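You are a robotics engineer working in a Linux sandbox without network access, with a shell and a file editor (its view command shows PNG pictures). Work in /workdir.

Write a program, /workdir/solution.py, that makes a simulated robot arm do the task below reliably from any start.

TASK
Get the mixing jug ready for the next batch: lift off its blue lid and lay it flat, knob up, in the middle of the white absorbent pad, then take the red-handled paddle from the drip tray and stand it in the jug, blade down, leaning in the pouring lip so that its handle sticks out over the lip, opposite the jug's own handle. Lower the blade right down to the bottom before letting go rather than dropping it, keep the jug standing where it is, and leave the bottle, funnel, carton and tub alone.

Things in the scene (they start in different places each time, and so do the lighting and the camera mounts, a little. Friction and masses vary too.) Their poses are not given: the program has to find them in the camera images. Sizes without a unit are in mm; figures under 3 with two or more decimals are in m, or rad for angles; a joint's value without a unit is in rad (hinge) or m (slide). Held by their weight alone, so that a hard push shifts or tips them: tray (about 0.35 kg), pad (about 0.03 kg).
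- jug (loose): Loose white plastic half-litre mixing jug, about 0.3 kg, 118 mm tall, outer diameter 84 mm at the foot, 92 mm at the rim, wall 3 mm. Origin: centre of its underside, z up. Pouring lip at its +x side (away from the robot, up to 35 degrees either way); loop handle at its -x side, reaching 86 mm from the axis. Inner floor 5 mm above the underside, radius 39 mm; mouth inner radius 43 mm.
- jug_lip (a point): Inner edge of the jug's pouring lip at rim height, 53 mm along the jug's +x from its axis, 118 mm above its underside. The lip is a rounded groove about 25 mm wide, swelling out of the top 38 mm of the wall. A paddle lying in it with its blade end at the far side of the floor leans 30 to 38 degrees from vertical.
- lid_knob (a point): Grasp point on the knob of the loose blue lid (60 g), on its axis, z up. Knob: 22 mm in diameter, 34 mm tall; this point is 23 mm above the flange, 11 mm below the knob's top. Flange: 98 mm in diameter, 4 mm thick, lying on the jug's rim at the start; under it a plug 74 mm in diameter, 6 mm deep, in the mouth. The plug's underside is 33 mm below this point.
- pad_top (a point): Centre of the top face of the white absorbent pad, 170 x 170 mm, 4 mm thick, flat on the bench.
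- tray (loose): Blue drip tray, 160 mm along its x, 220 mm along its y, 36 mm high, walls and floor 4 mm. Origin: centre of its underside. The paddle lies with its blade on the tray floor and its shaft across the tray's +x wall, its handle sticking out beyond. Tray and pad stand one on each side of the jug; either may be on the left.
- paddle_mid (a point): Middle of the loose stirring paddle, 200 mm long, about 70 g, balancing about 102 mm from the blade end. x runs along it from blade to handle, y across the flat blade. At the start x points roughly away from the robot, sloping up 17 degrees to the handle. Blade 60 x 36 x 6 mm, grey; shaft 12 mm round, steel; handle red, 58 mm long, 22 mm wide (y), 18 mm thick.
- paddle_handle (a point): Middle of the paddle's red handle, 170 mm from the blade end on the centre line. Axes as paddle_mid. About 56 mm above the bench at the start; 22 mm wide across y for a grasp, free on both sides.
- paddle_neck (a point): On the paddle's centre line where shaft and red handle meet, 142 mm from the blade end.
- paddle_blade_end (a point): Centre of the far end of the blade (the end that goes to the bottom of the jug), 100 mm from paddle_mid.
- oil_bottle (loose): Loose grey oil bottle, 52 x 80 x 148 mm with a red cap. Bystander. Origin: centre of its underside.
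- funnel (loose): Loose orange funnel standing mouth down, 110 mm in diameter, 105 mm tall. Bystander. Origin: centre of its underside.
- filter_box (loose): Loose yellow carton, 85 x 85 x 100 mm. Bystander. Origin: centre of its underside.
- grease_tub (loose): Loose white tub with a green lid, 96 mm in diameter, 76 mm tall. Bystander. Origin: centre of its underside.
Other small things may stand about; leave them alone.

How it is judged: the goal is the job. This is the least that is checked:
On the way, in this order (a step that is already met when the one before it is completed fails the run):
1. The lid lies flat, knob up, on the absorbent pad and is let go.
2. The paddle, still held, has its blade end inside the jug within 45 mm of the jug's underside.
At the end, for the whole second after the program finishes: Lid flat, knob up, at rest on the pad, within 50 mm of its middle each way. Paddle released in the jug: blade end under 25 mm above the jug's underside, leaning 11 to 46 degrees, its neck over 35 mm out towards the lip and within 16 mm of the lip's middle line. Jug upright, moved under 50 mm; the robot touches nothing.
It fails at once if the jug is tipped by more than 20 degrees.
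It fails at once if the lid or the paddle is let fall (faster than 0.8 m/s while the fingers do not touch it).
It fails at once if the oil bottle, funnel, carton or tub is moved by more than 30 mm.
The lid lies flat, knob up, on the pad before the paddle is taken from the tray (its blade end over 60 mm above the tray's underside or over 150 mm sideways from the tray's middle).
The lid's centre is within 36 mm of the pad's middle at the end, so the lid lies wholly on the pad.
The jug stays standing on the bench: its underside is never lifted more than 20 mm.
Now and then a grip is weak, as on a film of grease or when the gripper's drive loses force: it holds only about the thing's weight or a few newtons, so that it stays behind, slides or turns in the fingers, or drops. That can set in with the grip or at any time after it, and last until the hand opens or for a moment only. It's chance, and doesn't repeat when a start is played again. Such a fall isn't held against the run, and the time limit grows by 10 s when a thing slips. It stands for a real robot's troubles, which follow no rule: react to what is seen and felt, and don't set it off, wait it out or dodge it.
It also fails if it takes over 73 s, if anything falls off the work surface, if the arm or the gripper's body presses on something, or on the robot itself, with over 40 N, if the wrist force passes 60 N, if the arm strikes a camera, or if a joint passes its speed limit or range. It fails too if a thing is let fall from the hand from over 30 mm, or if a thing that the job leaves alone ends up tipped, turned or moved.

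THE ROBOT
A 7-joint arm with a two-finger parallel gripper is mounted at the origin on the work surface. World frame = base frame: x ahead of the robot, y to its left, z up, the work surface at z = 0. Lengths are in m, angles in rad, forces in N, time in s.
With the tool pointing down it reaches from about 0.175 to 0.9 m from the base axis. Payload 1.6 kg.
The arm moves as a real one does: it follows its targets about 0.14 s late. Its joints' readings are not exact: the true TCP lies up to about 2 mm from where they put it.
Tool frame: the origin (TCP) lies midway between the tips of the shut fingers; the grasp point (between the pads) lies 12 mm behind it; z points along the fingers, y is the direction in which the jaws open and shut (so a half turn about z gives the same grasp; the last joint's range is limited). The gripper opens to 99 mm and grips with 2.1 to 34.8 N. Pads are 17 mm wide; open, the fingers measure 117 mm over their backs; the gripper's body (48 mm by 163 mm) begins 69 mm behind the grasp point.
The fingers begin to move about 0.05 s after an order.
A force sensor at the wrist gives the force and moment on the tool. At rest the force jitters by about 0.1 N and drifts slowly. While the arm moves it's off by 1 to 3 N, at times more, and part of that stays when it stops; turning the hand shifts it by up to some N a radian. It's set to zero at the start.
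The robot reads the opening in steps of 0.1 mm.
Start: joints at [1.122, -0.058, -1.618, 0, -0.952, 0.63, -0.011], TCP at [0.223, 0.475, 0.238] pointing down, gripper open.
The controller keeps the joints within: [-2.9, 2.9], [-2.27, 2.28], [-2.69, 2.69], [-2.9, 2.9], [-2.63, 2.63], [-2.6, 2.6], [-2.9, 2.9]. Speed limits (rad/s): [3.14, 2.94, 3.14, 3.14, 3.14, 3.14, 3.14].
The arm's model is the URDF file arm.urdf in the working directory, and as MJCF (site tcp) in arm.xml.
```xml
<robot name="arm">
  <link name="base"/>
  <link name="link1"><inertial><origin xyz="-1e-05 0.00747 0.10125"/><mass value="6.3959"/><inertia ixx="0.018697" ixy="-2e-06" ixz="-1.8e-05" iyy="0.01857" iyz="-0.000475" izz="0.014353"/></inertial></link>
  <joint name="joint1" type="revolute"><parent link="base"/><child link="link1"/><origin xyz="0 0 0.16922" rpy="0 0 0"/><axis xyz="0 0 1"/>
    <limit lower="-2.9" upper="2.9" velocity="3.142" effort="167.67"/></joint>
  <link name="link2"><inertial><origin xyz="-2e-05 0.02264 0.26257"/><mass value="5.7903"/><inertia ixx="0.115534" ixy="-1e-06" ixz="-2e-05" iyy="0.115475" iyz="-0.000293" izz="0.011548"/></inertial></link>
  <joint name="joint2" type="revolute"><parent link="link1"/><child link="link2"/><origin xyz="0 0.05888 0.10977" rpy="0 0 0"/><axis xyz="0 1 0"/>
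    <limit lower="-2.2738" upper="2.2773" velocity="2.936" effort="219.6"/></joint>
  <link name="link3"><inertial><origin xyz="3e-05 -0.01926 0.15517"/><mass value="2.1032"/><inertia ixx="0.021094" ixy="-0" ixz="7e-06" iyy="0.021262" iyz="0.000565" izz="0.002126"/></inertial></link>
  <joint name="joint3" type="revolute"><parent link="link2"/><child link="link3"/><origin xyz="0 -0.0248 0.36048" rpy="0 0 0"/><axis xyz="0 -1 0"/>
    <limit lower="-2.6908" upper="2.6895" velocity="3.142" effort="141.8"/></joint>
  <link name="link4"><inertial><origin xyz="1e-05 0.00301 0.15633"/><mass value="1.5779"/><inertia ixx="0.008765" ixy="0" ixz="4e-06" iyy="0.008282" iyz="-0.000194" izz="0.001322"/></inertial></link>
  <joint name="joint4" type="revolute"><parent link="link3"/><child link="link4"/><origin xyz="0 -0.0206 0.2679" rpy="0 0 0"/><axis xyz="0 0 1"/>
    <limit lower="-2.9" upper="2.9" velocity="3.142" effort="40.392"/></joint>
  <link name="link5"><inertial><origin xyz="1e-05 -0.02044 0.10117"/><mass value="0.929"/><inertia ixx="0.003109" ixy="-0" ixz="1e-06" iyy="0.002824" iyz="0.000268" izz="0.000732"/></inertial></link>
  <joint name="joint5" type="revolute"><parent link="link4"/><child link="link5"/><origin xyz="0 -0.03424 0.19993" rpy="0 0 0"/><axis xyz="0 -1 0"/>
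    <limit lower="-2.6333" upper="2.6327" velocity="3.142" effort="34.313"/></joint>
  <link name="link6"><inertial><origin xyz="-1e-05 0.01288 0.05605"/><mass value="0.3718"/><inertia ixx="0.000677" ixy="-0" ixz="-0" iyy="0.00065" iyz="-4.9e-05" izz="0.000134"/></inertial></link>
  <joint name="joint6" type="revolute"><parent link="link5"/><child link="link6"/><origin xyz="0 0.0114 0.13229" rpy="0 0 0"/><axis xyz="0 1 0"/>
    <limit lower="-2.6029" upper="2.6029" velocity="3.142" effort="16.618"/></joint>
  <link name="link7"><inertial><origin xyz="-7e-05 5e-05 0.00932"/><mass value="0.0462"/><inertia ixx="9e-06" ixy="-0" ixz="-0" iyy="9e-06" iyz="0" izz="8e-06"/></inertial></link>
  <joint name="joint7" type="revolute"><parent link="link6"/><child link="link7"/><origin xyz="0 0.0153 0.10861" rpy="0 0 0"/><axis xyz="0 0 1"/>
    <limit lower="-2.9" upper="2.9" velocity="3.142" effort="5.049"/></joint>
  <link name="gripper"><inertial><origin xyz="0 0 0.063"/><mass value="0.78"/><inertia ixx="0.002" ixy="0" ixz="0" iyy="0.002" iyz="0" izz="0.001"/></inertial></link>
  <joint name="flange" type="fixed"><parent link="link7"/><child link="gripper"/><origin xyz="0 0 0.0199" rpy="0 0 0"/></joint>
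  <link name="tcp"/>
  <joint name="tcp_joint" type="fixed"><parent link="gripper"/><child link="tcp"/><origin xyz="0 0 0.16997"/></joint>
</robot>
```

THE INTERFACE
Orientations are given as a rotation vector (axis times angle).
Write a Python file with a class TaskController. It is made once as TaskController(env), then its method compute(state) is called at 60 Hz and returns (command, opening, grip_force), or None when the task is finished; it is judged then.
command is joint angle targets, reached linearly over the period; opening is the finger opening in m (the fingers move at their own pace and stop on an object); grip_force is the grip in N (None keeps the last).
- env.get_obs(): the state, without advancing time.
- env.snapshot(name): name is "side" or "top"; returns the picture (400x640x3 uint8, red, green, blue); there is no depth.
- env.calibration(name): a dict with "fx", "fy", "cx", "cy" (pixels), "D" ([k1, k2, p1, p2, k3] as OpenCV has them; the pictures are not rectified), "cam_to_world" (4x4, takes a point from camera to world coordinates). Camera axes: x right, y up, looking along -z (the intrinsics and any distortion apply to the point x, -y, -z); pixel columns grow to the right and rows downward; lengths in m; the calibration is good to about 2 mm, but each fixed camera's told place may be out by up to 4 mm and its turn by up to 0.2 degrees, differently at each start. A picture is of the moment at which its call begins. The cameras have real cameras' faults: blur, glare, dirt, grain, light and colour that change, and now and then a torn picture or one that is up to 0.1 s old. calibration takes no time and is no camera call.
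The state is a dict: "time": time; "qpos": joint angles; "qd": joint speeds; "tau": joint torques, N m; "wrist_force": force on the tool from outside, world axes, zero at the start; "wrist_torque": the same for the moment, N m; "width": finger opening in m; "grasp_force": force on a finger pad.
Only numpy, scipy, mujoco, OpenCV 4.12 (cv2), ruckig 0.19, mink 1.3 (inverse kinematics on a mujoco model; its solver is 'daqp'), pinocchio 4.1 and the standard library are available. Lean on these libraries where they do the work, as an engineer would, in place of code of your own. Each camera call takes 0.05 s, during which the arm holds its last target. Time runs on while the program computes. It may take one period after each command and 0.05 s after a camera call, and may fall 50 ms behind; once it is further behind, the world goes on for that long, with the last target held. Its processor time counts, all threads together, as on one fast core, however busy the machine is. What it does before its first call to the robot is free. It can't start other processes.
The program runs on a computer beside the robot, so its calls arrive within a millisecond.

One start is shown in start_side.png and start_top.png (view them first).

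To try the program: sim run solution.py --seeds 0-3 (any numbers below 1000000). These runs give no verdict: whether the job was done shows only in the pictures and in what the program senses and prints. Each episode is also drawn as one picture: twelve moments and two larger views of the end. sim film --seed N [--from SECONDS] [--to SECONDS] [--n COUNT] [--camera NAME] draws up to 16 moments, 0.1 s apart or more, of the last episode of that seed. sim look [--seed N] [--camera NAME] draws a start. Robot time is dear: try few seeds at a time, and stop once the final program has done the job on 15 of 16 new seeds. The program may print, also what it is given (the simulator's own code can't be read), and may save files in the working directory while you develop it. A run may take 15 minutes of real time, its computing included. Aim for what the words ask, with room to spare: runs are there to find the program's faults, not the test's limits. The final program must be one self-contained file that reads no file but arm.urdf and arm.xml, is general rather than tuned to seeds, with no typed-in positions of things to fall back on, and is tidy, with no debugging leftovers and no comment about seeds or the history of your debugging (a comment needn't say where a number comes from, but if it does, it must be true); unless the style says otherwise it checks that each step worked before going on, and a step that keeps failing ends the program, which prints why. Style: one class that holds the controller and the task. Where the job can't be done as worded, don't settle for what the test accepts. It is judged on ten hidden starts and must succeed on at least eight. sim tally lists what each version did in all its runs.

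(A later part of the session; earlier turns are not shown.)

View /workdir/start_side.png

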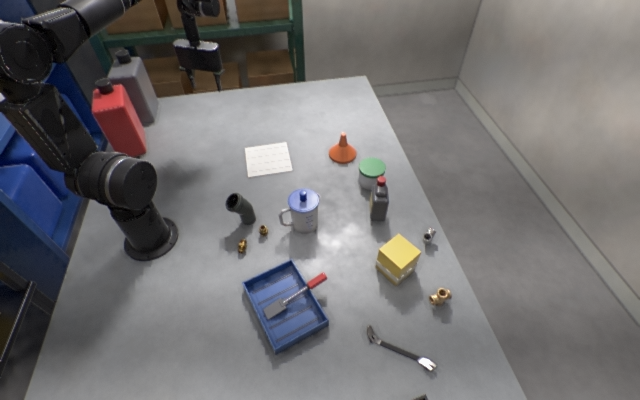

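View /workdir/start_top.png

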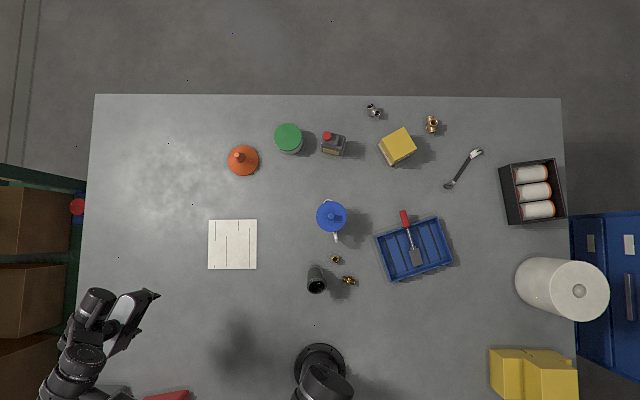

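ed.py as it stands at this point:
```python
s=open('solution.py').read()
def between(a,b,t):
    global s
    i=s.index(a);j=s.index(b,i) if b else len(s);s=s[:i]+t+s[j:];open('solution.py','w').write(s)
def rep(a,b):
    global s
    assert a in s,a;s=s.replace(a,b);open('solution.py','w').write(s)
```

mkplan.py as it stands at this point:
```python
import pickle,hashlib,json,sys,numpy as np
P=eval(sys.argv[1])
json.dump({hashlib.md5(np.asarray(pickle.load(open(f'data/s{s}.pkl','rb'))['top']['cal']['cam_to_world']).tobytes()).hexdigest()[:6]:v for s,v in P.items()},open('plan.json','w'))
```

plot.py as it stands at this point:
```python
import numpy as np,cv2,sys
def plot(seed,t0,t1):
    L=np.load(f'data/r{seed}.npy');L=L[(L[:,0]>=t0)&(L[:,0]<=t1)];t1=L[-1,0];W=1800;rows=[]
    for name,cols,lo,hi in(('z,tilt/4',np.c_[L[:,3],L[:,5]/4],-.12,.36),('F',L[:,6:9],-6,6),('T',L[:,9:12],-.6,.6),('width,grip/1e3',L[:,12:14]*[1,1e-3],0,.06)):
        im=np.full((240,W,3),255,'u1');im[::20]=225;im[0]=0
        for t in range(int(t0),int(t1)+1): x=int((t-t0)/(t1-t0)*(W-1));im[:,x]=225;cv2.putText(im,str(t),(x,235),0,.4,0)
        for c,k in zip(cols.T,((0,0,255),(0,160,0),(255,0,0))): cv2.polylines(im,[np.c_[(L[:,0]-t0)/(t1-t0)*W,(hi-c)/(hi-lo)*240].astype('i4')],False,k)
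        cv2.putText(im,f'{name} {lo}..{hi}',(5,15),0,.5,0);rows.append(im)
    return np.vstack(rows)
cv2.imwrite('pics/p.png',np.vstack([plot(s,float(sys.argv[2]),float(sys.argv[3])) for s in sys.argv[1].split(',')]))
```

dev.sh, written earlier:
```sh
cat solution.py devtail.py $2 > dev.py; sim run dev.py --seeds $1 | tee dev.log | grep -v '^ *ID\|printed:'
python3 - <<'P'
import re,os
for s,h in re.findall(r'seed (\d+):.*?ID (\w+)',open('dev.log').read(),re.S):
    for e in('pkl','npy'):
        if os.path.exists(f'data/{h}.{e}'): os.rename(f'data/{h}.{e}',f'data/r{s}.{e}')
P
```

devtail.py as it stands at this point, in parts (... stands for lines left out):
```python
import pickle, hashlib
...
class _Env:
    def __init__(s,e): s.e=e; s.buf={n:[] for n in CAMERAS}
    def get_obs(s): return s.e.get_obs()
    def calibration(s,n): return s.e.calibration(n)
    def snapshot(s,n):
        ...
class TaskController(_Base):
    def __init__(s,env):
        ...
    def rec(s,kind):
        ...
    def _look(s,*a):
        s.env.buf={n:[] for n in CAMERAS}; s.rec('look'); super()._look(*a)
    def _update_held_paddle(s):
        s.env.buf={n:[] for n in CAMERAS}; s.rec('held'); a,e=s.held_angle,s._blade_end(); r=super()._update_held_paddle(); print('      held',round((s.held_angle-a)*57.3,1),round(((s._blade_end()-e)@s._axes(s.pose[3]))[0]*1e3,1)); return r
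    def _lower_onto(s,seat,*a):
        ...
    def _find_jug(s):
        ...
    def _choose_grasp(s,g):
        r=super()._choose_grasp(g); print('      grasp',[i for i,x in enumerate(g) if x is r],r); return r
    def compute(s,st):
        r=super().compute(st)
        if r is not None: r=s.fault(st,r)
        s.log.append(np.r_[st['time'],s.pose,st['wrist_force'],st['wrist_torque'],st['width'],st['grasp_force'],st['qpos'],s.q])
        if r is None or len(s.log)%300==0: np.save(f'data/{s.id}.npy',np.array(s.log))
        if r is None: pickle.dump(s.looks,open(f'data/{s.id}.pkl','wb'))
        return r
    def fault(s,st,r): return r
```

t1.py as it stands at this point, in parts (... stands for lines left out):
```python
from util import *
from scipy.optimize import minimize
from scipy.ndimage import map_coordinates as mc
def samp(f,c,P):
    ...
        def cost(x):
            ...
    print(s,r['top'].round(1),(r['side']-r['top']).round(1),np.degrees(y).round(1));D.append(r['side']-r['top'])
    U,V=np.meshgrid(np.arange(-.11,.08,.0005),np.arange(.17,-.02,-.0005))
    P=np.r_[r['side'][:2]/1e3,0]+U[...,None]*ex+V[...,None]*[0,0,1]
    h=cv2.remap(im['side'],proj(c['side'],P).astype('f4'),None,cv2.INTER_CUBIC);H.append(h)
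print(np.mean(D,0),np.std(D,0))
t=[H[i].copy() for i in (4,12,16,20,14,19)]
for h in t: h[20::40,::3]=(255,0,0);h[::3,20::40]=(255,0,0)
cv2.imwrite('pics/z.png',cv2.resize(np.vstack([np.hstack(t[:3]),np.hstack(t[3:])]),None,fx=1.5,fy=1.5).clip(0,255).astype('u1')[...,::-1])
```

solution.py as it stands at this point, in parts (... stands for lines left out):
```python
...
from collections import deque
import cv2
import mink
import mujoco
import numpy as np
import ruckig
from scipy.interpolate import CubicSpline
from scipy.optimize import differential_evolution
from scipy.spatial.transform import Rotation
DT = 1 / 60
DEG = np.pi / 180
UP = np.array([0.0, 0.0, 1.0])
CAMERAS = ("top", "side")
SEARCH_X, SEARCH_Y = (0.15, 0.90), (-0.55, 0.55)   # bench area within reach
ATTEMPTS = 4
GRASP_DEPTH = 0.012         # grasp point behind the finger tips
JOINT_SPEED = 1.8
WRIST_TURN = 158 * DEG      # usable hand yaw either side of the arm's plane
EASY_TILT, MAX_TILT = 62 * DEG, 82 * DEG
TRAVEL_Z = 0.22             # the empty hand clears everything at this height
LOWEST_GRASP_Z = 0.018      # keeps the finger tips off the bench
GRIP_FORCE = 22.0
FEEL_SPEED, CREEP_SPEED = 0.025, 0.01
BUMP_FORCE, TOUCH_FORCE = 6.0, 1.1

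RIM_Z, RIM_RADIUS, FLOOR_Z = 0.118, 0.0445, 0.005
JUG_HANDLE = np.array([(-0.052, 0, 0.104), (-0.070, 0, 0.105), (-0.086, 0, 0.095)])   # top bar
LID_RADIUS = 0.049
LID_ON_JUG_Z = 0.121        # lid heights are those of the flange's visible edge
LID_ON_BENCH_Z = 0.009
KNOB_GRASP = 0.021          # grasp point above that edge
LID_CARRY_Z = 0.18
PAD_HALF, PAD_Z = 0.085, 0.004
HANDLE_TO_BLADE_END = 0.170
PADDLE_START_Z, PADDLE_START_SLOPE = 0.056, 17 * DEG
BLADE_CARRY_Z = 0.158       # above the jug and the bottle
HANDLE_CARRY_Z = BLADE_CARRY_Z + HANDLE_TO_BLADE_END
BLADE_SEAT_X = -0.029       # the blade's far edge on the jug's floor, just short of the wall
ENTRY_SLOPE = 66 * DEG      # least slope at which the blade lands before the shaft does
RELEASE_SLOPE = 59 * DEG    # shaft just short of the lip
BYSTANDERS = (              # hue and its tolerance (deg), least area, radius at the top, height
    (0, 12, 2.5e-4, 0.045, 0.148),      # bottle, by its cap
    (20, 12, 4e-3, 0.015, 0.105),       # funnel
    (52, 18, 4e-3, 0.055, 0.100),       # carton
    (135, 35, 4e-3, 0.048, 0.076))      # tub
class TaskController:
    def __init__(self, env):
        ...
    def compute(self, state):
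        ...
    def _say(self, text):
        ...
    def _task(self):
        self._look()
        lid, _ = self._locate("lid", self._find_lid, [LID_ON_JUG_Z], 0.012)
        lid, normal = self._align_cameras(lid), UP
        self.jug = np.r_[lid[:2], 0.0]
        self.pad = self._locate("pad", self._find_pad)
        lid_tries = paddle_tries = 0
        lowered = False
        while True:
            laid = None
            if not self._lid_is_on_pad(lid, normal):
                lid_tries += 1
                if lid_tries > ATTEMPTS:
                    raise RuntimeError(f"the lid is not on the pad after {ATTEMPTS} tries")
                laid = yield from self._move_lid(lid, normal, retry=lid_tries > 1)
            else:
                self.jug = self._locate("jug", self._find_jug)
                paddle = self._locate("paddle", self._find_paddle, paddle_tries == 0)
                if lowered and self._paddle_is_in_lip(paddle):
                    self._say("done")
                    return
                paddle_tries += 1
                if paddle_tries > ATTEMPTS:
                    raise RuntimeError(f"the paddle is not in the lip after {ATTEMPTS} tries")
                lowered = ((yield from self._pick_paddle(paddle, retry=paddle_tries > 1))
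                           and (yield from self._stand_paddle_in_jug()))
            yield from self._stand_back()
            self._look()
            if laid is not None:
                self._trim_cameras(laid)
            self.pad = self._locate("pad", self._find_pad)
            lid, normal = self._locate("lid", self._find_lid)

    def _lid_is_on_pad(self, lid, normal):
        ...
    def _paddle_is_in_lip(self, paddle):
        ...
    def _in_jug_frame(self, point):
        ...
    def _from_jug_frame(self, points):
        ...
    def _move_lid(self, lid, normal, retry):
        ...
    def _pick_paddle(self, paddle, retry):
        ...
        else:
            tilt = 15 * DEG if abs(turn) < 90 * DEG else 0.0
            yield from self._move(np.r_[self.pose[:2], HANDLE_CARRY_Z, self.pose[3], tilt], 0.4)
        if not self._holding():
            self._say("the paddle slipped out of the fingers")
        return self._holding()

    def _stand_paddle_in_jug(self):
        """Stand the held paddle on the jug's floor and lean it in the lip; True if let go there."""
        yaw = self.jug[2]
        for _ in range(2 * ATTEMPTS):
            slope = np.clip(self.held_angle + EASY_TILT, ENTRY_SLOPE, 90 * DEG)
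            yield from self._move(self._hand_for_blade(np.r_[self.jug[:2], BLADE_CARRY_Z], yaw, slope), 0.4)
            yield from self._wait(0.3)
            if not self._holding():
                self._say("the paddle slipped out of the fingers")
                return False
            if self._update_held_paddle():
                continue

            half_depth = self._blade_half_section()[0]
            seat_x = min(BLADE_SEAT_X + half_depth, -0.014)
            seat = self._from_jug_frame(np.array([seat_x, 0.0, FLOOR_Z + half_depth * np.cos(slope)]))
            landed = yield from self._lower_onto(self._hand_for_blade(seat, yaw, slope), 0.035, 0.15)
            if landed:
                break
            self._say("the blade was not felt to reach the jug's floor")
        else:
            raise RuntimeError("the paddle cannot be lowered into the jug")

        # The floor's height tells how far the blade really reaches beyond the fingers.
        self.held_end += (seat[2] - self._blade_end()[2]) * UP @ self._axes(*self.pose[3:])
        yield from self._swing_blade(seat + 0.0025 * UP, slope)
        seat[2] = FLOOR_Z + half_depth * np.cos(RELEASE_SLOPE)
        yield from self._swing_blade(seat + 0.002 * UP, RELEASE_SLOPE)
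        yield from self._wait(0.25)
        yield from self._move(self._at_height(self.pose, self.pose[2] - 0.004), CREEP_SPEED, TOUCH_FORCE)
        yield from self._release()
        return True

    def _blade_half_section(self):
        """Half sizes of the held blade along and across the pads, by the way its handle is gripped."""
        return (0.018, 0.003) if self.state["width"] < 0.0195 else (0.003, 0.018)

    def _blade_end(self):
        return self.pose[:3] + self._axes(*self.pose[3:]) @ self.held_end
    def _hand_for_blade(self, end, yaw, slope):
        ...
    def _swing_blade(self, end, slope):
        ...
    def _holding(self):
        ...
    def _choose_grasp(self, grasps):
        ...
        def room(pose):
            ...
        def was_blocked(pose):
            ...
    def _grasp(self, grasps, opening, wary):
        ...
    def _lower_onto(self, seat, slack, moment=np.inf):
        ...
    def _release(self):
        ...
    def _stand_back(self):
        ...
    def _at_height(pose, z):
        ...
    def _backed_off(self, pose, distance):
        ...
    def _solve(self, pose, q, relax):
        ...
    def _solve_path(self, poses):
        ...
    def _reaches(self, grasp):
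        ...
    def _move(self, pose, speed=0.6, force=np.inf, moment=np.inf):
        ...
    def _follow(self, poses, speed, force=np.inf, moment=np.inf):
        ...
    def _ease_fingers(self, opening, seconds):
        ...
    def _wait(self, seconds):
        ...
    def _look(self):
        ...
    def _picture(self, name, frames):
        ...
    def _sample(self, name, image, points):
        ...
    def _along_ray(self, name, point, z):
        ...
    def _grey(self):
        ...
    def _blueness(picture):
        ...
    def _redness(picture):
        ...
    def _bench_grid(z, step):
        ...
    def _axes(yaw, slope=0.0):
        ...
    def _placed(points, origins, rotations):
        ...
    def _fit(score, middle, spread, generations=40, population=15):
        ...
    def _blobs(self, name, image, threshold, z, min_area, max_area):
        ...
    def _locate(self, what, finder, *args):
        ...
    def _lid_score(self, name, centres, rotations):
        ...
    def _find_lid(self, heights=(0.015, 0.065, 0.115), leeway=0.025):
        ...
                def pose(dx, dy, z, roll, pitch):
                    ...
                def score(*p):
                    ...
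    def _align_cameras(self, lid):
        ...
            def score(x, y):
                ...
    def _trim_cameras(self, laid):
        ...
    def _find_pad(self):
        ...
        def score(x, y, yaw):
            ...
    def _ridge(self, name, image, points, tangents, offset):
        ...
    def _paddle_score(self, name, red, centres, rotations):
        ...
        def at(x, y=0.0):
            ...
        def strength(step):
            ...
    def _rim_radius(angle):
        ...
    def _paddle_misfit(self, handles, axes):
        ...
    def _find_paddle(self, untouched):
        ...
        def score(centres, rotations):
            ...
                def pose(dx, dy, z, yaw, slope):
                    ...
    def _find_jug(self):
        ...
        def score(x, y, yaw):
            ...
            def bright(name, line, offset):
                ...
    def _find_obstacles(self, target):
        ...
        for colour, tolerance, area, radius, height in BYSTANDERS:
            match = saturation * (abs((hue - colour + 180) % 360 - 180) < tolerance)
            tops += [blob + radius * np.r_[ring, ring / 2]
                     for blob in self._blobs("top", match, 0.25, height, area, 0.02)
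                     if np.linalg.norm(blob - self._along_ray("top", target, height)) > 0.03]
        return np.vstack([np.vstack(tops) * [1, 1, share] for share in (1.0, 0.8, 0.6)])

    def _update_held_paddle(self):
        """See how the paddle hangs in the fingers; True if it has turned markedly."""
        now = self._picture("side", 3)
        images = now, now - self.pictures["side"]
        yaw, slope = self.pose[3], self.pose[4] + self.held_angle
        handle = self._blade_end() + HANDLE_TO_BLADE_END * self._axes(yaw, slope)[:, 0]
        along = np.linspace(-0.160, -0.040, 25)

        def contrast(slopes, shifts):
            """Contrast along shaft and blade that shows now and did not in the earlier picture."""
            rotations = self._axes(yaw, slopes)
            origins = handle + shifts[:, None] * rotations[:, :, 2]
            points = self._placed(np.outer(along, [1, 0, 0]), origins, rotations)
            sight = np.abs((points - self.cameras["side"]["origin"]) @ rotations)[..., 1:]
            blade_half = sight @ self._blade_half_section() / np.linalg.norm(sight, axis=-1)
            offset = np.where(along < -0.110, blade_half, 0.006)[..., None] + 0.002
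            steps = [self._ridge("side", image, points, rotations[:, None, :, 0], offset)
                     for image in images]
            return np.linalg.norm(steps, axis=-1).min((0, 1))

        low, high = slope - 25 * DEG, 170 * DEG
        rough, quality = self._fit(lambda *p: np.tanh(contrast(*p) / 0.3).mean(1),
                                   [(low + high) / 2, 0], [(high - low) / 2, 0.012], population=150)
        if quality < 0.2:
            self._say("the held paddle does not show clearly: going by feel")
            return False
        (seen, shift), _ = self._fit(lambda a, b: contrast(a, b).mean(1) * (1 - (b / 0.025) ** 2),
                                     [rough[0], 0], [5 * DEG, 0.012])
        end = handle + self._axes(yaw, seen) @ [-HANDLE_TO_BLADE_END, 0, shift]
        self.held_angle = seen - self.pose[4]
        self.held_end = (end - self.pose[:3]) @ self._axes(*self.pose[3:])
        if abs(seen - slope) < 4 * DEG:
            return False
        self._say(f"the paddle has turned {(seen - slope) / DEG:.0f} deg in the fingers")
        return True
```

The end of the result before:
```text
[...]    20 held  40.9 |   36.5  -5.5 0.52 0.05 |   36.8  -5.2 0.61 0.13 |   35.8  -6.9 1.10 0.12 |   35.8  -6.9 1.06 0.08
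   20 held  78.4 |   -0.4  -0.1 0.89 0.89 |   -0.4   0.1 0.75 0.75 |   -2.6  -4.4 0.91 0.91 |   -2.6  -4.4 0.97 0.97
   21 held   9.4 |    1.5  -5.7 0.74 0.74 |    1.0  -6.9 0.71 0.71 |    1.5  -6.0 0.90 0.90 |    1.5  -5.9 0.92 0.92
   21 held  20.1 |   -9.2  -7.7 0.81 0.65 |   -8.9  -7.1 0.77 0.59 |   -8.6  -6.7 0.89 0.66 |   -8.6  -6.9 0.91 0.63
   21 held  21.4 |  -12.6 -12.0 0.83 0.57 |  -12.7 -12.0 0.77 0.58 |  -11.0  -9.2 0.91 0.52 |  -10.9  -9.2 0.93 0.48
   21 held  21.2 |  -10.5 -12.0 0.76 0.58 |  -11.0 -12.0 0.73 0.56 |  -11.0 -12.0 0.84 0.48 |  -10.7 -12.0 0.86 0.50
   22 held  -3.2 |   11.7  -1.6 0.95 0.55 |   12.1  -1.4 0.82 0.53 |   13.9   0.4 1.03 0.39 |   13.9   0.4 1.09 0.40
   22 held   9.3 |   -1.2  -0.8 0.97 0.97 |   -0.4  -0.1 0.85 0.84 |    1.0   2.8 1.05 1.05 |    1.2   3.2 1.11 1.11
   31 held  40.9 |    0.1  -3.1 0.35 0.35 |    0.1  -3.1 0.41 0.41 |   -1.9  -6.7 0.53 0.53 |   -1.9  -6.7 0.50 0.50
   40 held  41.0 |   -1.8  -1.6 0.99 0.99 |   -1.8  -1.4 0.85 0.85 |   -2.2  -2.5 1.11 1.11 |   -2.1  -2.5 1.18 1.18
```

```bash
cd /workdir; python3 - <<'E'
from ed import *
between("    def _update_held_paddle",None,'''    def _update_held_paddle(self):
        """See how the paddle hangs in the fingers; True if it has turned markedly."""
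        now = self._picture("side", 3)
        change, red = now - self.pictures["side"], self._redness(now)
        yaw, slope = self.pose[3], self.pose[4] + self.held_angle
        handle = self._blade_end() + HANDLE_TO_BLADE_END * self._axes(yaw, slope)[:, 0]
        on_handle = np.outer(np.linspace(-0.036, 0.036, 15), [1, 0, 0])
        on_metal = np.outer(np.linspace(-0.168, -0.040, 27), [1, 0, 0])

        def score(slopes, shifts):
            """A red bar for the handle; a bar that the earlier picture lacks for shaft and blade."""
            rotations = self._axes(yaw, slopes)
            pose = handle + shifts[:, None] * rotations[:, :, 2], rotations
            axis, points = rotations[:, None, :, 0], self._placed(on_metal, *pose)
            sight = np.abs((points - self.cameras["side"]["origin"]) @ rotations)[..., 1:]
            blade_half = sight @ self._blade_half_section() / np.linalg.norm(sight, axis=-1)
            offset = np.where(on_metal[:, 0] < -0.110, blade_half, 0.006)[..., None] + 0.002
            metal = np.linalg.norm(self._ridge("side", change, points, axis, offset), axis=-1).min(0)
            grip = np.min(self._ridge("side", red, self._placed(on_handle, *pose), axis, 0.009), 0)
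            return (metal / (0.15 + metal)).mean(1) + (grip / (0.25 + np.abs(grip))).mean(1)

        low, high = slope - 25 * DEG, 170 * DEG
        (seen, shift), quality = self._fit(score, [(low + high) / 2, 0], [(high - low) / 2, 0.012],
                                           population=150)
        if quality < 0.3:
            self._say("the held paddle does not show clearly: going by feel")
            return False
        end = handle + self._axes(yaw, seen) @ [-HANDLE_TO_BLADE_END, 0, shift]
        self.held_angle = seen - self.pose[4]
        self.held_end = (end - self.pose[:3]) @ self._axes(*self.pose[3:])
        if abs(seen - slope) < 7 * DEG:
            return False
        self._say(f"the paddle has turned {(seen - slope) / DEG:.0f} deg in the fingers")
        return True
''')
between("    def _stand_paddle_in_jug","    def _blade_half_section",'''    def _lower_paddle_into_jug(self):
        """Lower the held paddle until its blade is on the jug's floor; False if it is lost."""
        yaw = self.jug[2]
        for _ in range(2 * ATTEMPTS):
            slope = np.clip(self.held_angle + EASY_TILT, ENTRY_SLOPE, 90 * DEG)
            yield from self._move(self._hand_for_blade(np.r_[self.jug[:2], BLADE_CARRY_Z], yaw, slope), 0.4)
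            yield from self._wait(0.3)
            if not self._holding():
                self._say("the paddle slipped out of the fingers")
                return False
            if self._update_held_paddle():
                continue

            # Aim midway between the far wall and whichever of the lip and its wall comes first.
            reach = self._blade_reach()
            x = (min(reach, SHAFT_IN_LIP_X - (RIM_Z - FLOOR_Z) / np.tan(slope)) - reach) / 2
            seat = self._blade_seat(x, slope)
            if (yield from self._lower_onto(self._hand_for_blade(seat, yaw, slope), 0.035, BUMP_MOMENT)):
                # The floor's height tells how far the blade really reaches beyond the fingers.
                self.held_end += (seat - self._blade_end()) @ self._axes(*self.pose[3:])
                return True
            self._say("the blade was not felt to reach the jug's floor")
        raise RuntimeError("the paddle cannot be lowered into the jug")

    def _lean_paddle_in_lip(self):
        """Feel for the far wall with the blade, lean the shaft towards the lip and let go."""
        yaw, slope = self.pose[3], self.pose[4] + self.held_angle
        wall, skim = -self._blade_reach(), 0.0025 * UP
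        yield from self._swing_blade(self._blade_end() + skim, slope)
        yield from self._wait(0.3)
        beyond = self._hand_for_blade(self._blade_seat(wall - 0.008, slope) + skim, yaw, slope)
        yield from self._move(beyond, 0.02, moment=TOUCH_MOMENT)

        # Where the wall was met tells the paddle's angle in the fingers better than the camera can.
        turn = max(wall - self._in_jug_frame(self._blade_end())[0], -0.012) / HANDLE_TO_BLADE_END
        self.held_angle += turn
        self.held_end = self._axes(0.0, turn) @ self.held_end

        yield from self._swing_blade(self._blade_end() + WALL_GAP * self._axes(yaw)[:, 0], slope + turn)
        yield from self._swing_blade(self._blade_seat(wall + WALL_GAP, RELEASE_SLOPE) + skim, RELEASE_SLOPE)
        yield from self._wait(0.25)
        yield from self._move(self._at_height(self.pose, self.pose[2] - 0.0045), CREEP_SPEED, TOUCH_FORCE)
        yield from self._release()

    def _blade_seat(self, x, slope):
        """The blade's end when it rests on the jug's floor, x towards the lip from the middle."""
        height = FLOOR_Z + self._blade_half_section()[0] * np.cos(slope)
        return self._from_jug_frame(np.array([x, 0.0, height]))

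    def _blade_reach(self):
        """How far the blade's end can go from the middle of the jug's floor before meeting the wall."""
        half_depth, half_width = self._blade_half_section()
        return np.sqrt(FLOOR_RADIUS ** 2 - half_width ** 2) - half_depth

''')
rep('''self._stand_paddle_in_jug()))
''','''self._lower_paddle_into_jug()))
                if lowered:
                    yield from self._lean_paddle_in_lip()
''')
between("BLADE_SEAT_X","ENTRY_SLOPE =","SHAFT_IN_LIP_X = 0.046      # the shaft's centre line when it touches the lip\nWALL_GAP = 0.005            # left between the blade and the jug's far wall\n")
rep("RIM_Z, RIM_RADIUS, FLOOR_Z = 0.118, 0.0445, 0.005","RIM_Z, RIM_RADIUS = 0.118, 0.0445\nFLOOR_Z, FLOOR_RADIUS = 0.005, 0.039")
rep("BUMP_FORCE, TOUCH_FORCE = 6.0, 1.1\n","BUMP_FORCE, TOUCH_FORCE = 6.0, 1.1\nBUMP_MOMENT, TOUCH_MOMENT = 0.15, 0.07\n")
s=open('devtail.py').read()
s=s.replace("    def compute(","    def _lean_paddle_in_lip(s):\n        a=s.held_angle; yield from super()._lean_paddle_in_lip(); print('      wall corr mm',round((s.held_angle-a)*170,1))\n    def compute(",1)
open('devtail.py','w').write(s)
E
python3 mkplan.py "{20:[2,'loose',0.3,99],21:[2,'drop',1.5,1.9]}"; bash dev.sh 1011,1012,20,21 faults.py | grep -v "lid\|drawn"; python3 plot.py 1011,1012 22 34; sim tally | tail -1
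```

View /workdir/pics/p.png

```text
seed 1011: ran (34.17 s, 1.75 s of it while the program computed)
  peaks (forces smoothed over 0.04 s; joint_speed as a share of its limit): {'wrist_N': 8.49, 'joint_speed': 0.52}
          grasp [0] [0.5257 0.0059 0.142  0.0113 0.    ]
          plan None
          lowered True 0.1 t 8.9 0.02145 22.0
          jug [ -0.2671  -1.3124 -27.4105] 0
          grasp [0] [ 0.5814  0.2804  0.0558 -0.1117 -0.4189]
          held -2.2 -2.8
          lowered True 5.0 t 23.1 0.02189 22.0
          wall corr mm 2.0
          jug [-0.4355  0.3779  0.3817] 0
    [31.5 s] paddle's handle: 65 mm out, -0 mm off the lip's line, 147 mm up, leaning 36 deg
    [31.5 s] done
seed 1012: ran (35.17 s, 1.7 s of it while the program computed)
  peaks (forces smoothed over 0.04 s; joint_speed as a share of its limit): {'wrist_N': 8.46, 'joint_speed': 0.57}
          grasp [0] [0.5275 0.0295 0.142  0.0558 0.    ]
          plan None
          lowered True 0.1 t 8.9 0.02145 22.0
          jug [-0.4329 -1.4796 25.0854] 0
          grasp [0] [ 0.5559  0.2429  0.0562 -0.2532 -0.4189]
          held -3.8 -0.2
          lowered True 3.7 t 24.5 0.02189 21.8
          wall corr mm -0.1
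          jug [0.1462 0.0014 0.0006] 0
    [32.6 s] paddle's handle: 66 mm out, 0 mm off the lip's line, 146 mm up, leaning 36 deg
    [32.6 s] done
seed 20: ran (36.29 s, 1.82 s of it while the program computed)
  peaks (forces smoothed over 0.04 s; joint_speed as a share of its limit): {'wrist_N': 8.6, 'joint_speed': 0.57}
          grasp [0] [ 0.5226 -0.0081  0.142  -0.0155  0.    ]
          plan [2, 'loose', 0.3, 99]
          lowered True 0.1 t 8.9 0.02145 22.0
          jug [-1.5745 -1.081   1.6544] 0
          grasp [0] [ 0.5235 -0.3538  0.0565 -0.1885 -0.4189]
    [20.5 s] the paddle has turned 36 deg in the fingers
          held 35.6 104.7
          held -1.0 -1.5
          lowered True 2.8 t 25.5 0.022000000000000002 2.1
          wall corr mm -2.5
          jug [ 0.6718 -0.1031 -0.0087] 0
    [33.7 s] paddle's handle: 66 mm out, 1 mm off the lip's line, 143 mm up, leaning 36 deg
    [33.7 s] done
seed 21: ran (47.83 s, 2.63 s of it while the program computed)
  peaks (forces smoothed over 0.04 s; joint_speed as a share of its limit): {'wrist_N': 8.25, 'joint_speed': 0.57}
          grasp [0] [0.5628 0.0107 0.142  0.0189 0.    ]
          plan [2, 'drop', 1.5, 1.9]
          lowered True 0.1 t 9.0 0.02145 22.0
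          jug [  0.8056   0.531  -28.6845] 0
          grasp [0] [ 0.5577 -0.2491  0.0564  0.1281 -0.4189]
    [21.0 s] the paddle slipped out of the fingers
          jug [ 0.0162 -0.0809 -0.2002] 0
          grasp [9] [ 0.6294 -0.286   0.0265 -0.1627 -0.2094]
          held 1.1 9.8
          lowered True 0.7 t 38.1 0.01782 21.8
          wall corr mm 0.1
          jug [ 0.2876 -0.6345 -1.8865] 0
    [45.2 s] paddle's handle: 68 mm out, 3 mm off the lip's line, 155 mm up, leaning 34 deg
    [45.2 s] done
4 run
The program as it stands hasn't run.
```

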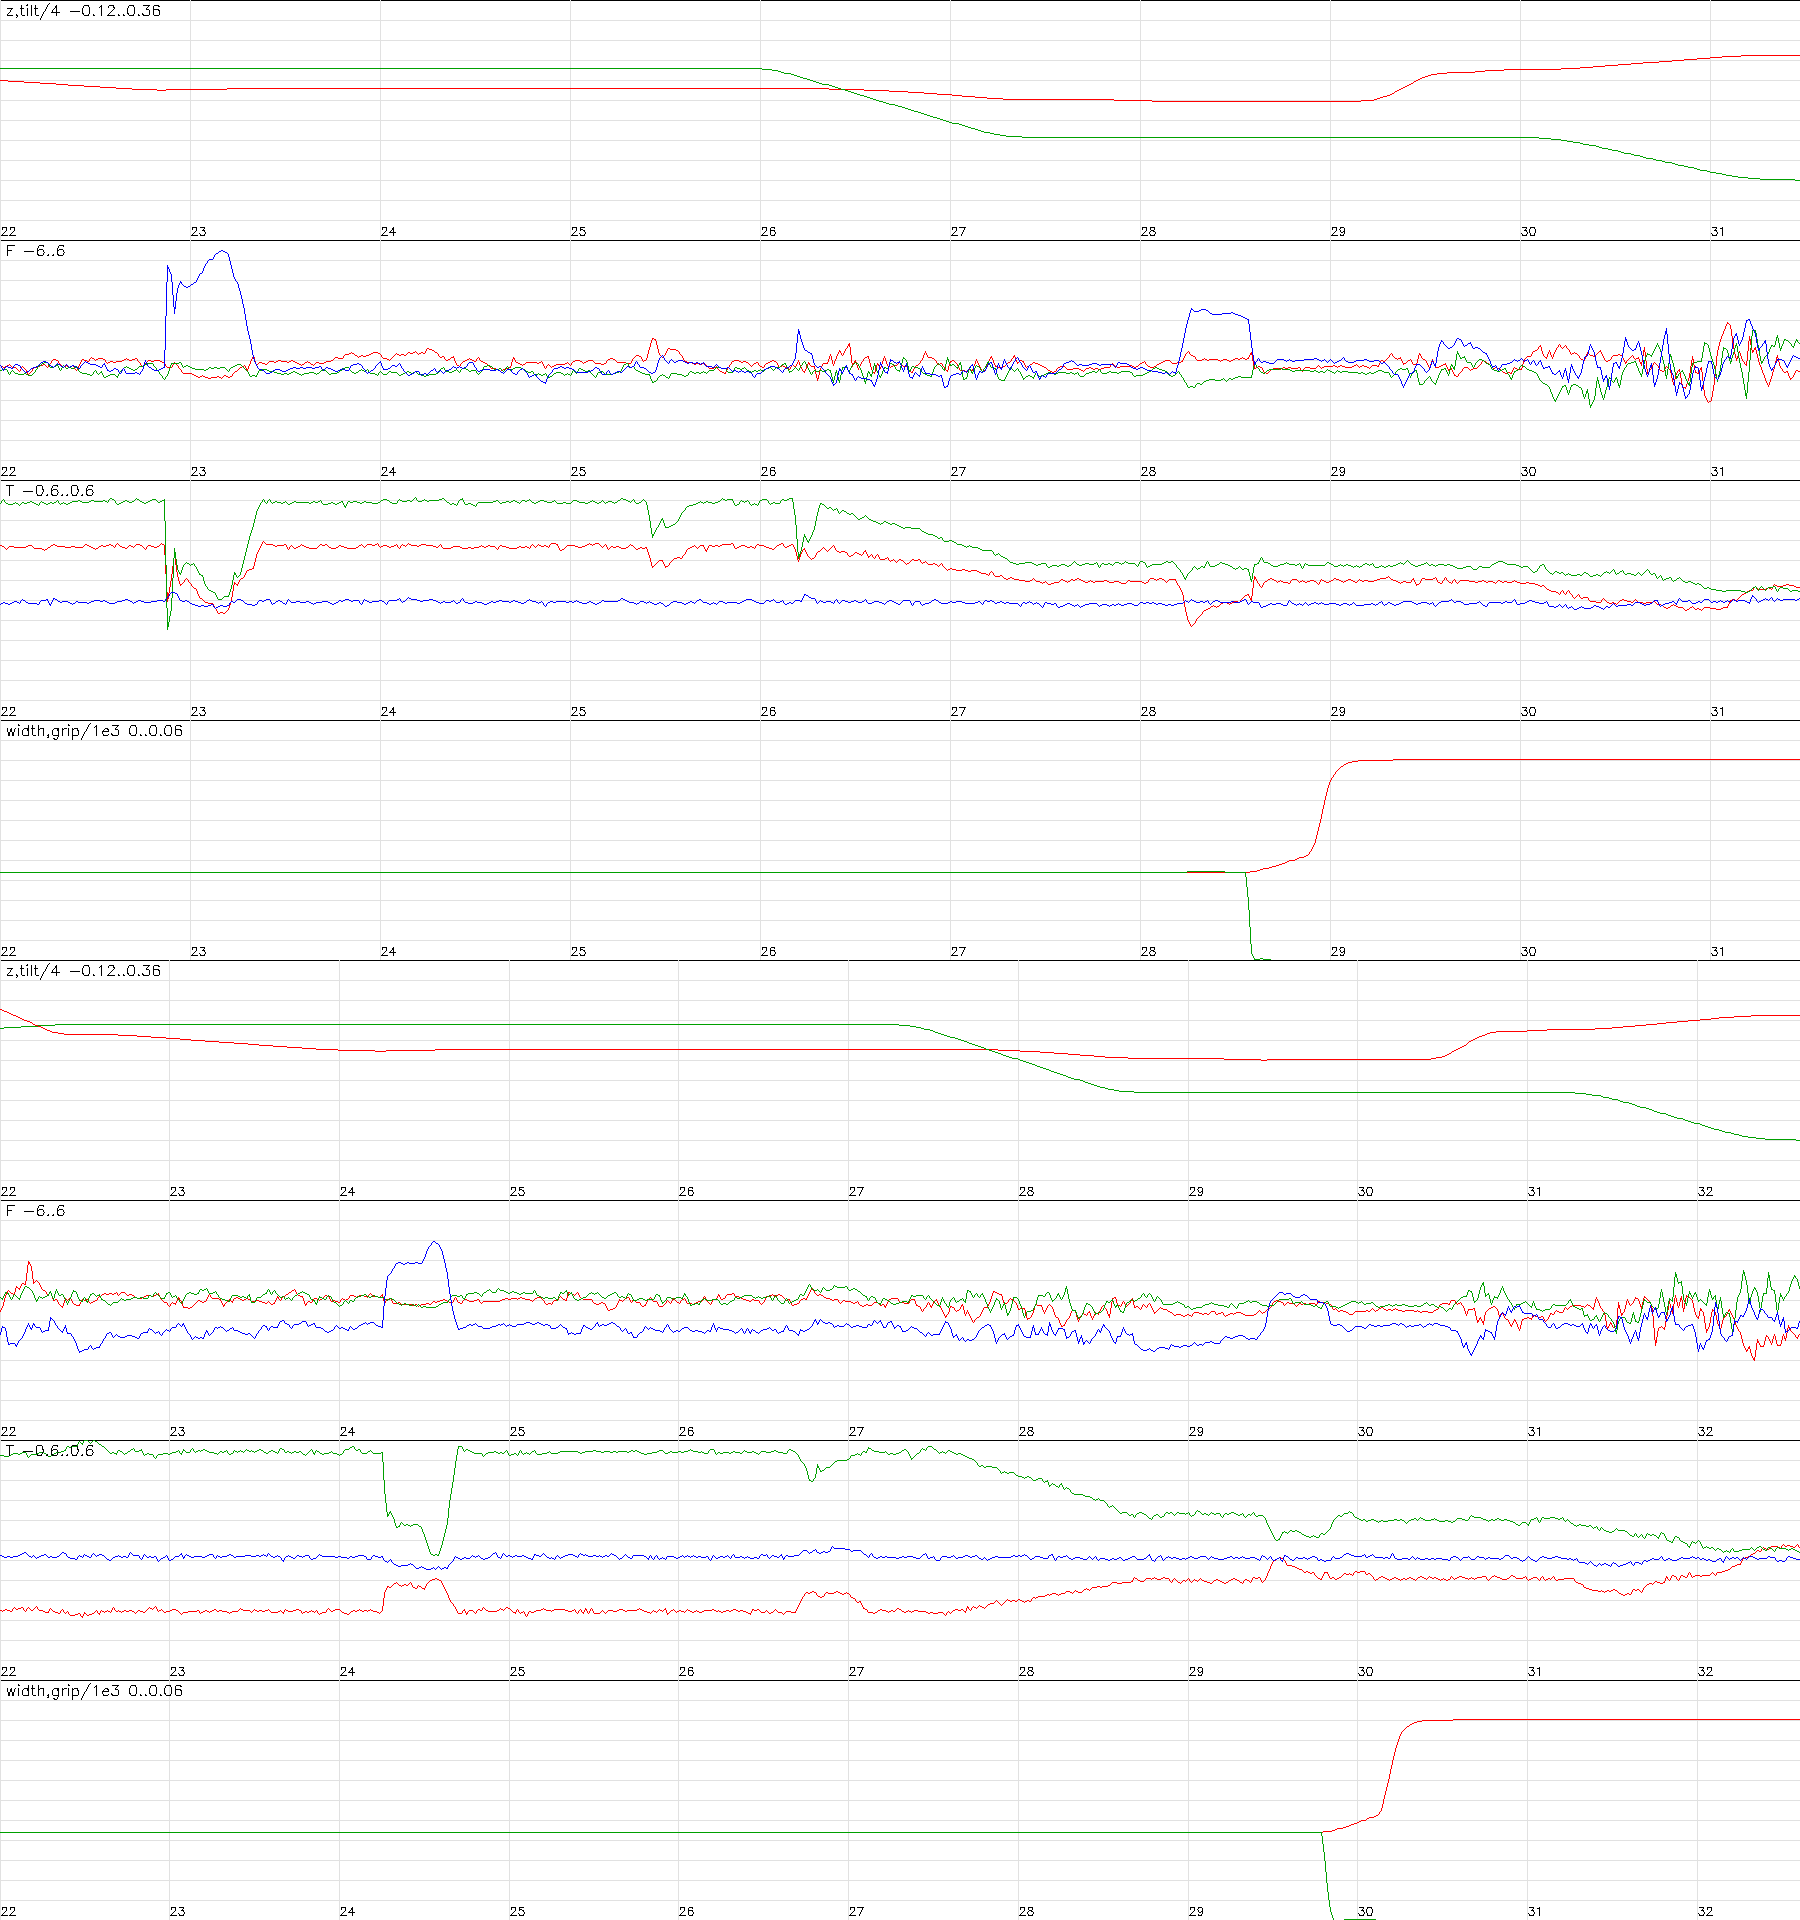

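```bash
cd /workdir; sed -i 's/# Aim midway between the far wall and whichever of the lip and its wall comes first./# Aim for equal room on the far side and on the side of the lip./' solution.py; sim run solution.py --seeds 2000-2007 > f3.log; grep -v "printed\| 0.0 s\] lid\|drawn" f3.log; sim tally | tail -2
```

```text
seed 2000: ran (35.5 s, 1.68 s of it while the program computed)
  peaks (forces smoothed over 0.04 s; joint_speed as a share of its limit): {'wrist_N': 9.44, 'joint_speed': 0.57}
    [13.0 s] lid: 1 mm from the pad's middle, 10 mm up, 2 deg from level
    [17.6 s] the grip is weak: taking hold again
    [33.0 s] lid: 1 mm from the pad's middle, 11 mm up, 1 deg from level
    [33.0 s] paddle's handle: 66 mm out, 1 mm off the lip's line, 146 mm up, leaning 36 deg
    [33.0 s] done
seed 2001: ran (35.07 s, 1.65 s of it while the program computed)
  peaks (forces smoothed over 0.04 s; joint_speed as a share of its limit): {'wrist_N': 9.42, 'joint_speed': 0.56}
    [12.9 s] lid: 1 mm from the pad's middle, 13 mm up, 2 deg from level
    [32.5 s] lid: 1 mm from the pad's middle, 13 mm up, 1 deg from level
    [32.5 s] paddle's handle: 65 mm out, 0 mm off the lip's line, 147 mm up, leaning 36 deg
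    [32.5 s] done
seed 2002: ran (34.4 s, 1.72 s of it while the program computed)
  peaks (forces smoothed over 0.04 s; joint_speed as a share of its limit): {'wrist_N': 8.47, 'joint_speed': 0.55}
    [13.1 s] lid: 2 mm from the pad's middle, 11 mm up, 2 deg from level
    [31.8 s] lid: 1 mm from the pad's middle, 11 mm up, 1 deg from level
    [31.8 s] paddle's handle: 67 mm out, 2 mm off the lip's line, 148 mm up, leaning 36 deg
    [31.8 s] done
seed 2003: ran (35.67 s, 1.8 s of it while the program computed)
  peaks (forces smoothed over 0.04 s; joint_speed as a share of its limit): {'wrist_N': 8.76, 'joint_speed': 0.57}
    [13.0 s] lid: 0 mm from the pad's middle, 13 mm up, 1 deg from level
    [33.0 s] lid: 1 mm from the pad's middle, 12 mm up, 1 deg from level
    [33.0 s] paddle's handle: 65 mm out, 2 mm off the lip's line, 145 mm up, leaning 36 deg
    [33.0 s] done
seed 2004: ran (35.68 s, 1.72 s of it while the program computed)
  peaks (forces smoothed over 0.04 s; joint_speed as a share of its limit): {'wrist_N': 3.31, 'joint_speed': 0.57}
    [ 4.1 s] the grip is weak: taking hold again
    [13.2 s] lid: 0 mm from the pad's middle, 10 mm up, 1 deg from level
    [33.0 s] lid: 1 mm from the pad's middle, 9 mm up, 0 deg from level
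    [33.0 s] paddle's handle: 66 mm out, 0 mm off the lip's line, 146 mm up, leaning 36 deg
    [33.0 s] done
seed 2005: ran (34.01 s, 1.82 s of it while the program computed)
  peaks (forces smoothed over 0.04 s; joint_speed as a share of its limit): {'wrist_N': 7.79, 'joint_speed': 0.57}
    [12.3 s] lid: 1 mm from the pad's middle, 13 mm up, 1 deg from level
    [31.3 s] lid: 1 mm from the pad's middle, 13 mm up, 2 deg from level
    [31.3 s] paddle's handle: 66 mm out, 1 mm off the lip's line, 145 mm up, leaning 36 deg
    [31.3 s] done
seed 2006: ran (34.57 s, 1.82 s of it while the program computed)
  peaks (forces smoothed over 0.04 s; joint_speed as a share of its limit): {'wrist_N': 5.51, 'joint_speed': 0.56}
    [11.5 s] lid: 2 mm from the pad's middle, 8 mm up, 2 deg from level
    [31.9 s] lid: 2 mm from the pad's middle, 8 mm up, 2 deg from level
    [31.9 s] paddle's handle: 66 mm out, 0 mm off the lip's line, 147 mm up, leaning 36 deg
    [31.9 s] done
seed 2007: ran (34.43 s, 1.65 s of it while the program computed)
  peaks (forces smoothed over 0.04 s; joint_speed as a share of its limit): {'wrist_N': 8.88, 'joint_speed': 0.55}
    [11.6 s] lid: 2 mm from the pad's middle, 14 mm up, 2 deg from level
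    [31.9 s] lid: 2 mm from the pad's middle, 14 mm up, 1 deg from level
    [31.9 s] paddle's handle: 67 mm out, 1 mm off the lip's line, 146 mm up, leaning 36 deg
    [31.9 s] done
8 run
version 11, dev.py: 4 runs, on seeds 20-21,1011-1012; peak wrist force 9 N, highest fall 121 mm, largest shift of a thing to be left alone 2 mm
version 12, solution.py as it stands: 8 runs, on seeds 2000-2007; peak wrist force 9 N, highest fall 0 mm, largest shift of a thing to be left alone 1 mm
```

```bash
cd /workdir; sim run solution.py --seeds 2008-2015 > f4.log; grep -v "printed\| 0.0 s\] lid\|drawn" f4.log; sim tally | tail -1; python3 - <<'E'
import cv2,glob,numpy as np
A=[]
for s in range(2000,2016):
    im=cv2.imread(glob.glob(f'pics/film_*_{s}.png')[0])[675:]
    t=np.hstack([im[115:350,140:460],cv2.resize(im[130:420,790:1060],(219,235))]);cv2.putText(t,str(s),(4,16),0,.5,(255,255,255));A.append(t)
cv2.imwrite('pics/z.png',np.vstack([np.hstack(A[i:i+4]) for i in range(0,16,4)]))
import re;s=open('solution.py').read()
print('unused:',[n for n in set(re.findall(r'\b[A-Z][A-Z_]{2,}\b|(?<=def )_\w+',s)) if len(re.findall(r'\b'+n+r'\b',s))<2], re.findall('dbg|seed|pickle|open\\(',s))
E
```

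View /workdir/pics/z.png

```text
seed 2008: ran (35.33 s, 1.85 s of it while the program computed)
  peaks (forces smoothed over 0.04 s; joint_speed as a share of its limit): {'wrist_N': 8.66, 'joint_speed': 0.56}
    [11.9 s] lid: 3 mm from the pad's middle, 10 mm up, 4 deg from level
    [32.7 s] lid: 2 mm from the pad's middle, 9 mm up, 4 deg from level
    [32.7 s] paddle's handle: 66 mm out, 1 mm off the lip's line, 148 mm up, leaning 36 deg
    [32.7 s] done
seed 2009: ran (35.27 s, 1.82 s of it while the program computed)
  peaks (forces smoothed over 0.04 s; joint_speed as a share of its limit): {'wrist_N': 2.44, 'joint_speed': 0.57}
    [12.8 s] lid: 2 mm from the pad's middle, 10 mm up, 3 deg from level
    [32.6 s] lid: 2 mm from the pad's middle, 9 mm up, 2 deg from level
    [32.6 s] paddle's handle: 66 mm out, -0 mm off the lip's line, 148 mm up, leaning 37 deg
    [32.6 s] done
seed 2010: ran (34.93 s, 1.8 s of it while the program computed)
  peaks (forces smoothed over 0.04 s; joint_speed as a share of its limit): {'wrist_N': 15.53, 'joint_speed': 0.57}
    [13.3 s] lid: 3 mm from the pad's middle, 11 mm up, 1 deg from level
    [32.3 s] lid: 3 mm from the pad's middle, 11 mm up, 2 deg from level
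    [32.3 s] paddle's handle: 65 mm out, 2 mm off the lip's line, 148 mm up, leaning 36 deg
    [32.3 s] done
seed 2011: ran (34.6 s, 1.65 s of it while the program computed)
  peaks (forces smoothed over 0.04 s; joint_speed as a share of its limit): {'wrist_N': 8.27, 'joint_speed': 0.54}
    [13.0 s] lid: 3 mm from the pad's middle, 12 mm up, 3 deg from level
    [32.1 s] lid: 3 mm from the pad's middle, 12 mm up, 3 deg from level
    [32.1 s] paddle's handle: 67 mm out, 2 mm off the lip's line, 147 mm up, leaning 36 deg
    [32.1 s] done
seed 2012: ran (35.15 s, 1.78 s of it while the program computed)
  peaks (forces smoothed over 0.04 s; joint_speed as a share of its limit): {'wrist_N': 8.7, 'joint_speed': 0.57}
    [12.9 s] lid: 2 mm from the pad's middle, 13 mm up, 0 deg from level
    [32.5 s] lid: 2 mm from the pad's middle, 14 mm up, 1 deg from level
    [32.5 s] paddle's handle: 65 mm out, 2 mm off the lip's line, 146 mm up, leaning 36 deg
    [32.5 s] done
seed 2013: ran (35.02 s, 1.65 s of it while the program computed)
  peaks (forces smoothed over 0.04 s; joint_speed as a share of its limit): {'wrist_N': 8.77, 'joint_speed': 0.56}
    [12.9 s] lid: 0 mm from the pad's middle, 11 mm up, 1 deg from level
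    [32.5 s] lid: 1 mm from the pad's middle, 11 mm up, 1 deg from level
    [32.5 s] paddle's handle: 66 mm out, 1 mm off the lip's line, 145 mm up, leaning 36 deg
    [32.5 s] done
seed 2014: ran (35.61 s, 1.77 s of it while the program computed)
  peaks (forces smoothed over 0.04 s; joint_speed as a share of its limit): {'wrist_N': 8.91, 'joint_speed': 0.51}
    [11.9 s] lid: 2 mm from the pad's middle, 12 mm up, 2 deg from level
    [33.0 s] lid: 3 mm from the pad's middle, 13 mm up, 2 deg from level
    [33.0 s] paddle's handle: 67 mm out, 1 mm off the lip's line, 146 mm up, leaning 36 deg
    [33.0 s] done
seed 2015: ran (33.88 s, 1.73 s of it while the program computed)
  peaks (forces smoothed over 0.04 s; joint_speed as a share of its limit): {'wrist_N': 8.34, 'joint_speed': 0.49}
    [12.1 s] lid: 1 mm from the pad's middle, 11 mm up, 2 deg from level
    [31.3 s] lid: 1 mm from the pad's middle, 12 mm up, 2 deg from level
    [31.3 s] paddle's handle: 66 mm out, -1 mm off the lip's line, 146 mm up, leaning 36 deg
    [31.3 s] done
8 run
version 12, solution.py as it stands: 16 runs, on seeds 2000-2015; peak wrist force 16 N, highest fall 0 mm, largest shift of a thing to be left alone 1 mm
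unused: ['__init__', 'BORDER_REPLICATE', 'CC_STAT_AREA', 'INTER_CUBIC', 'INTER_LINEAR'] []
```

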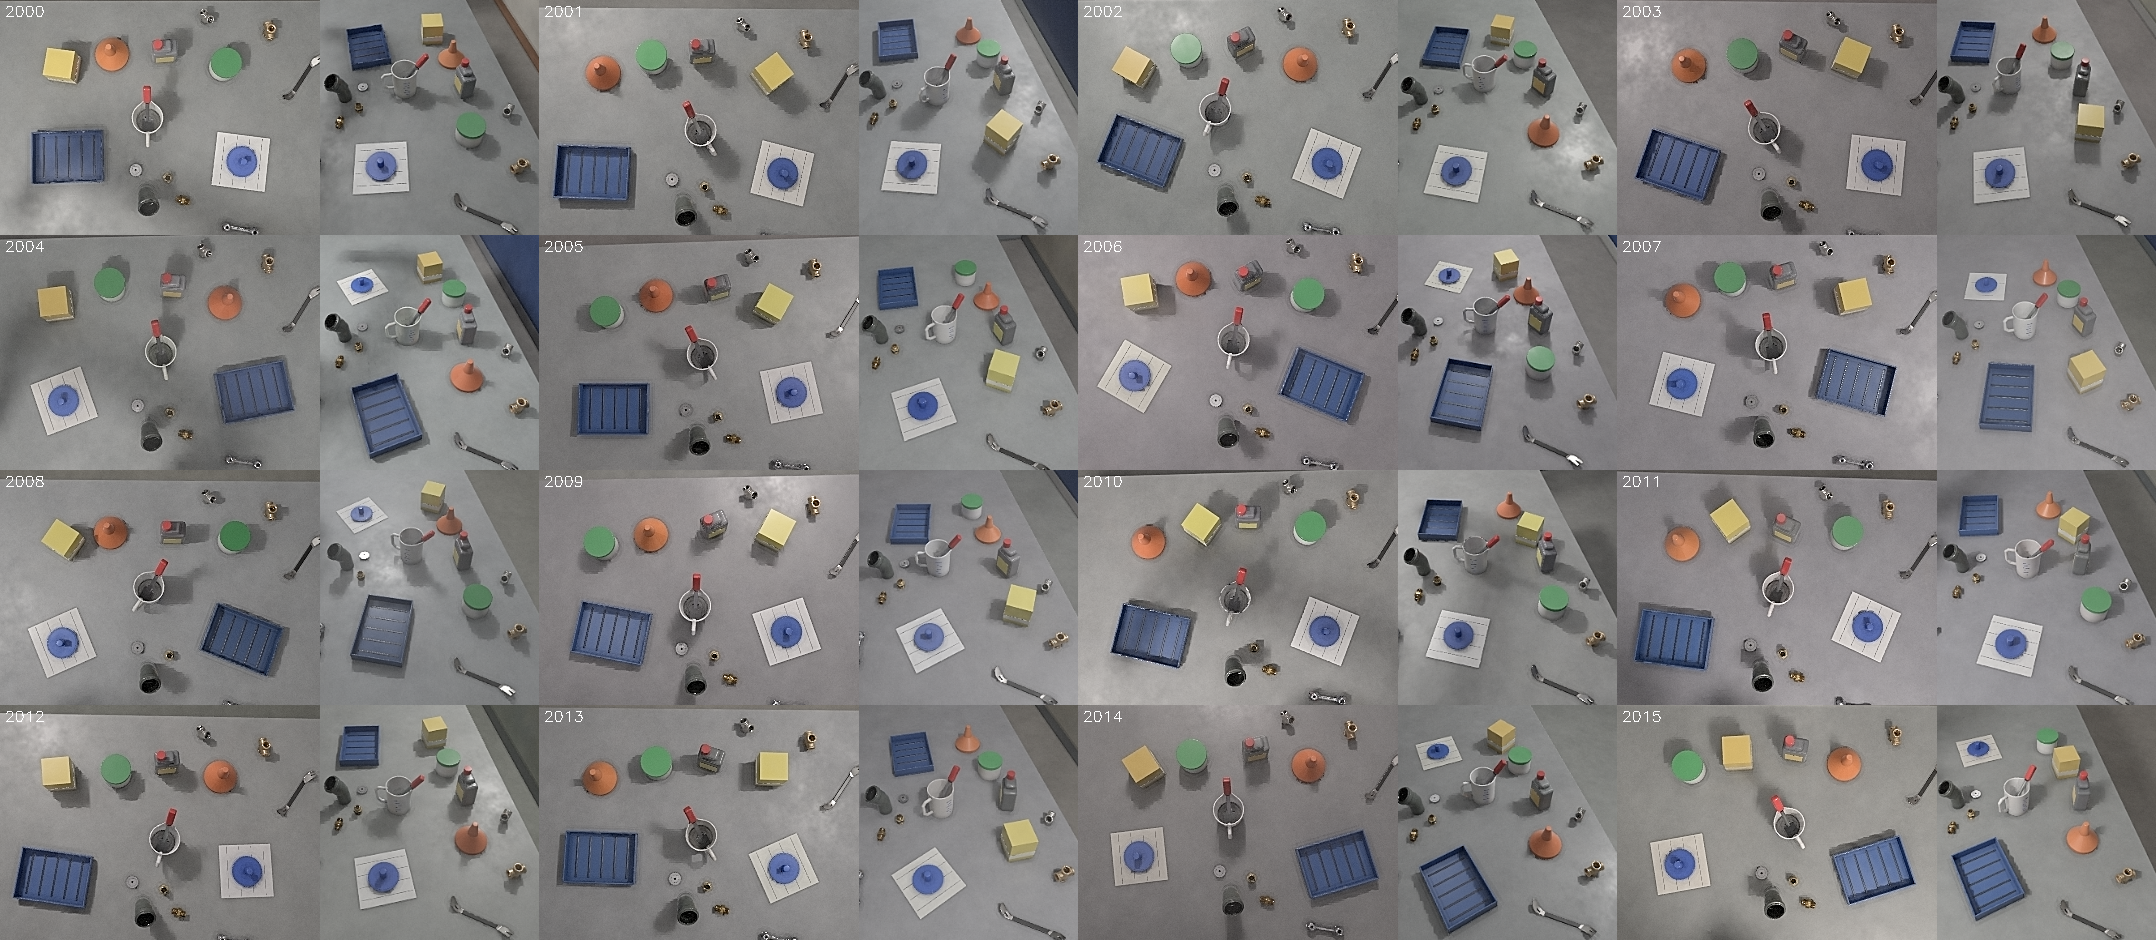

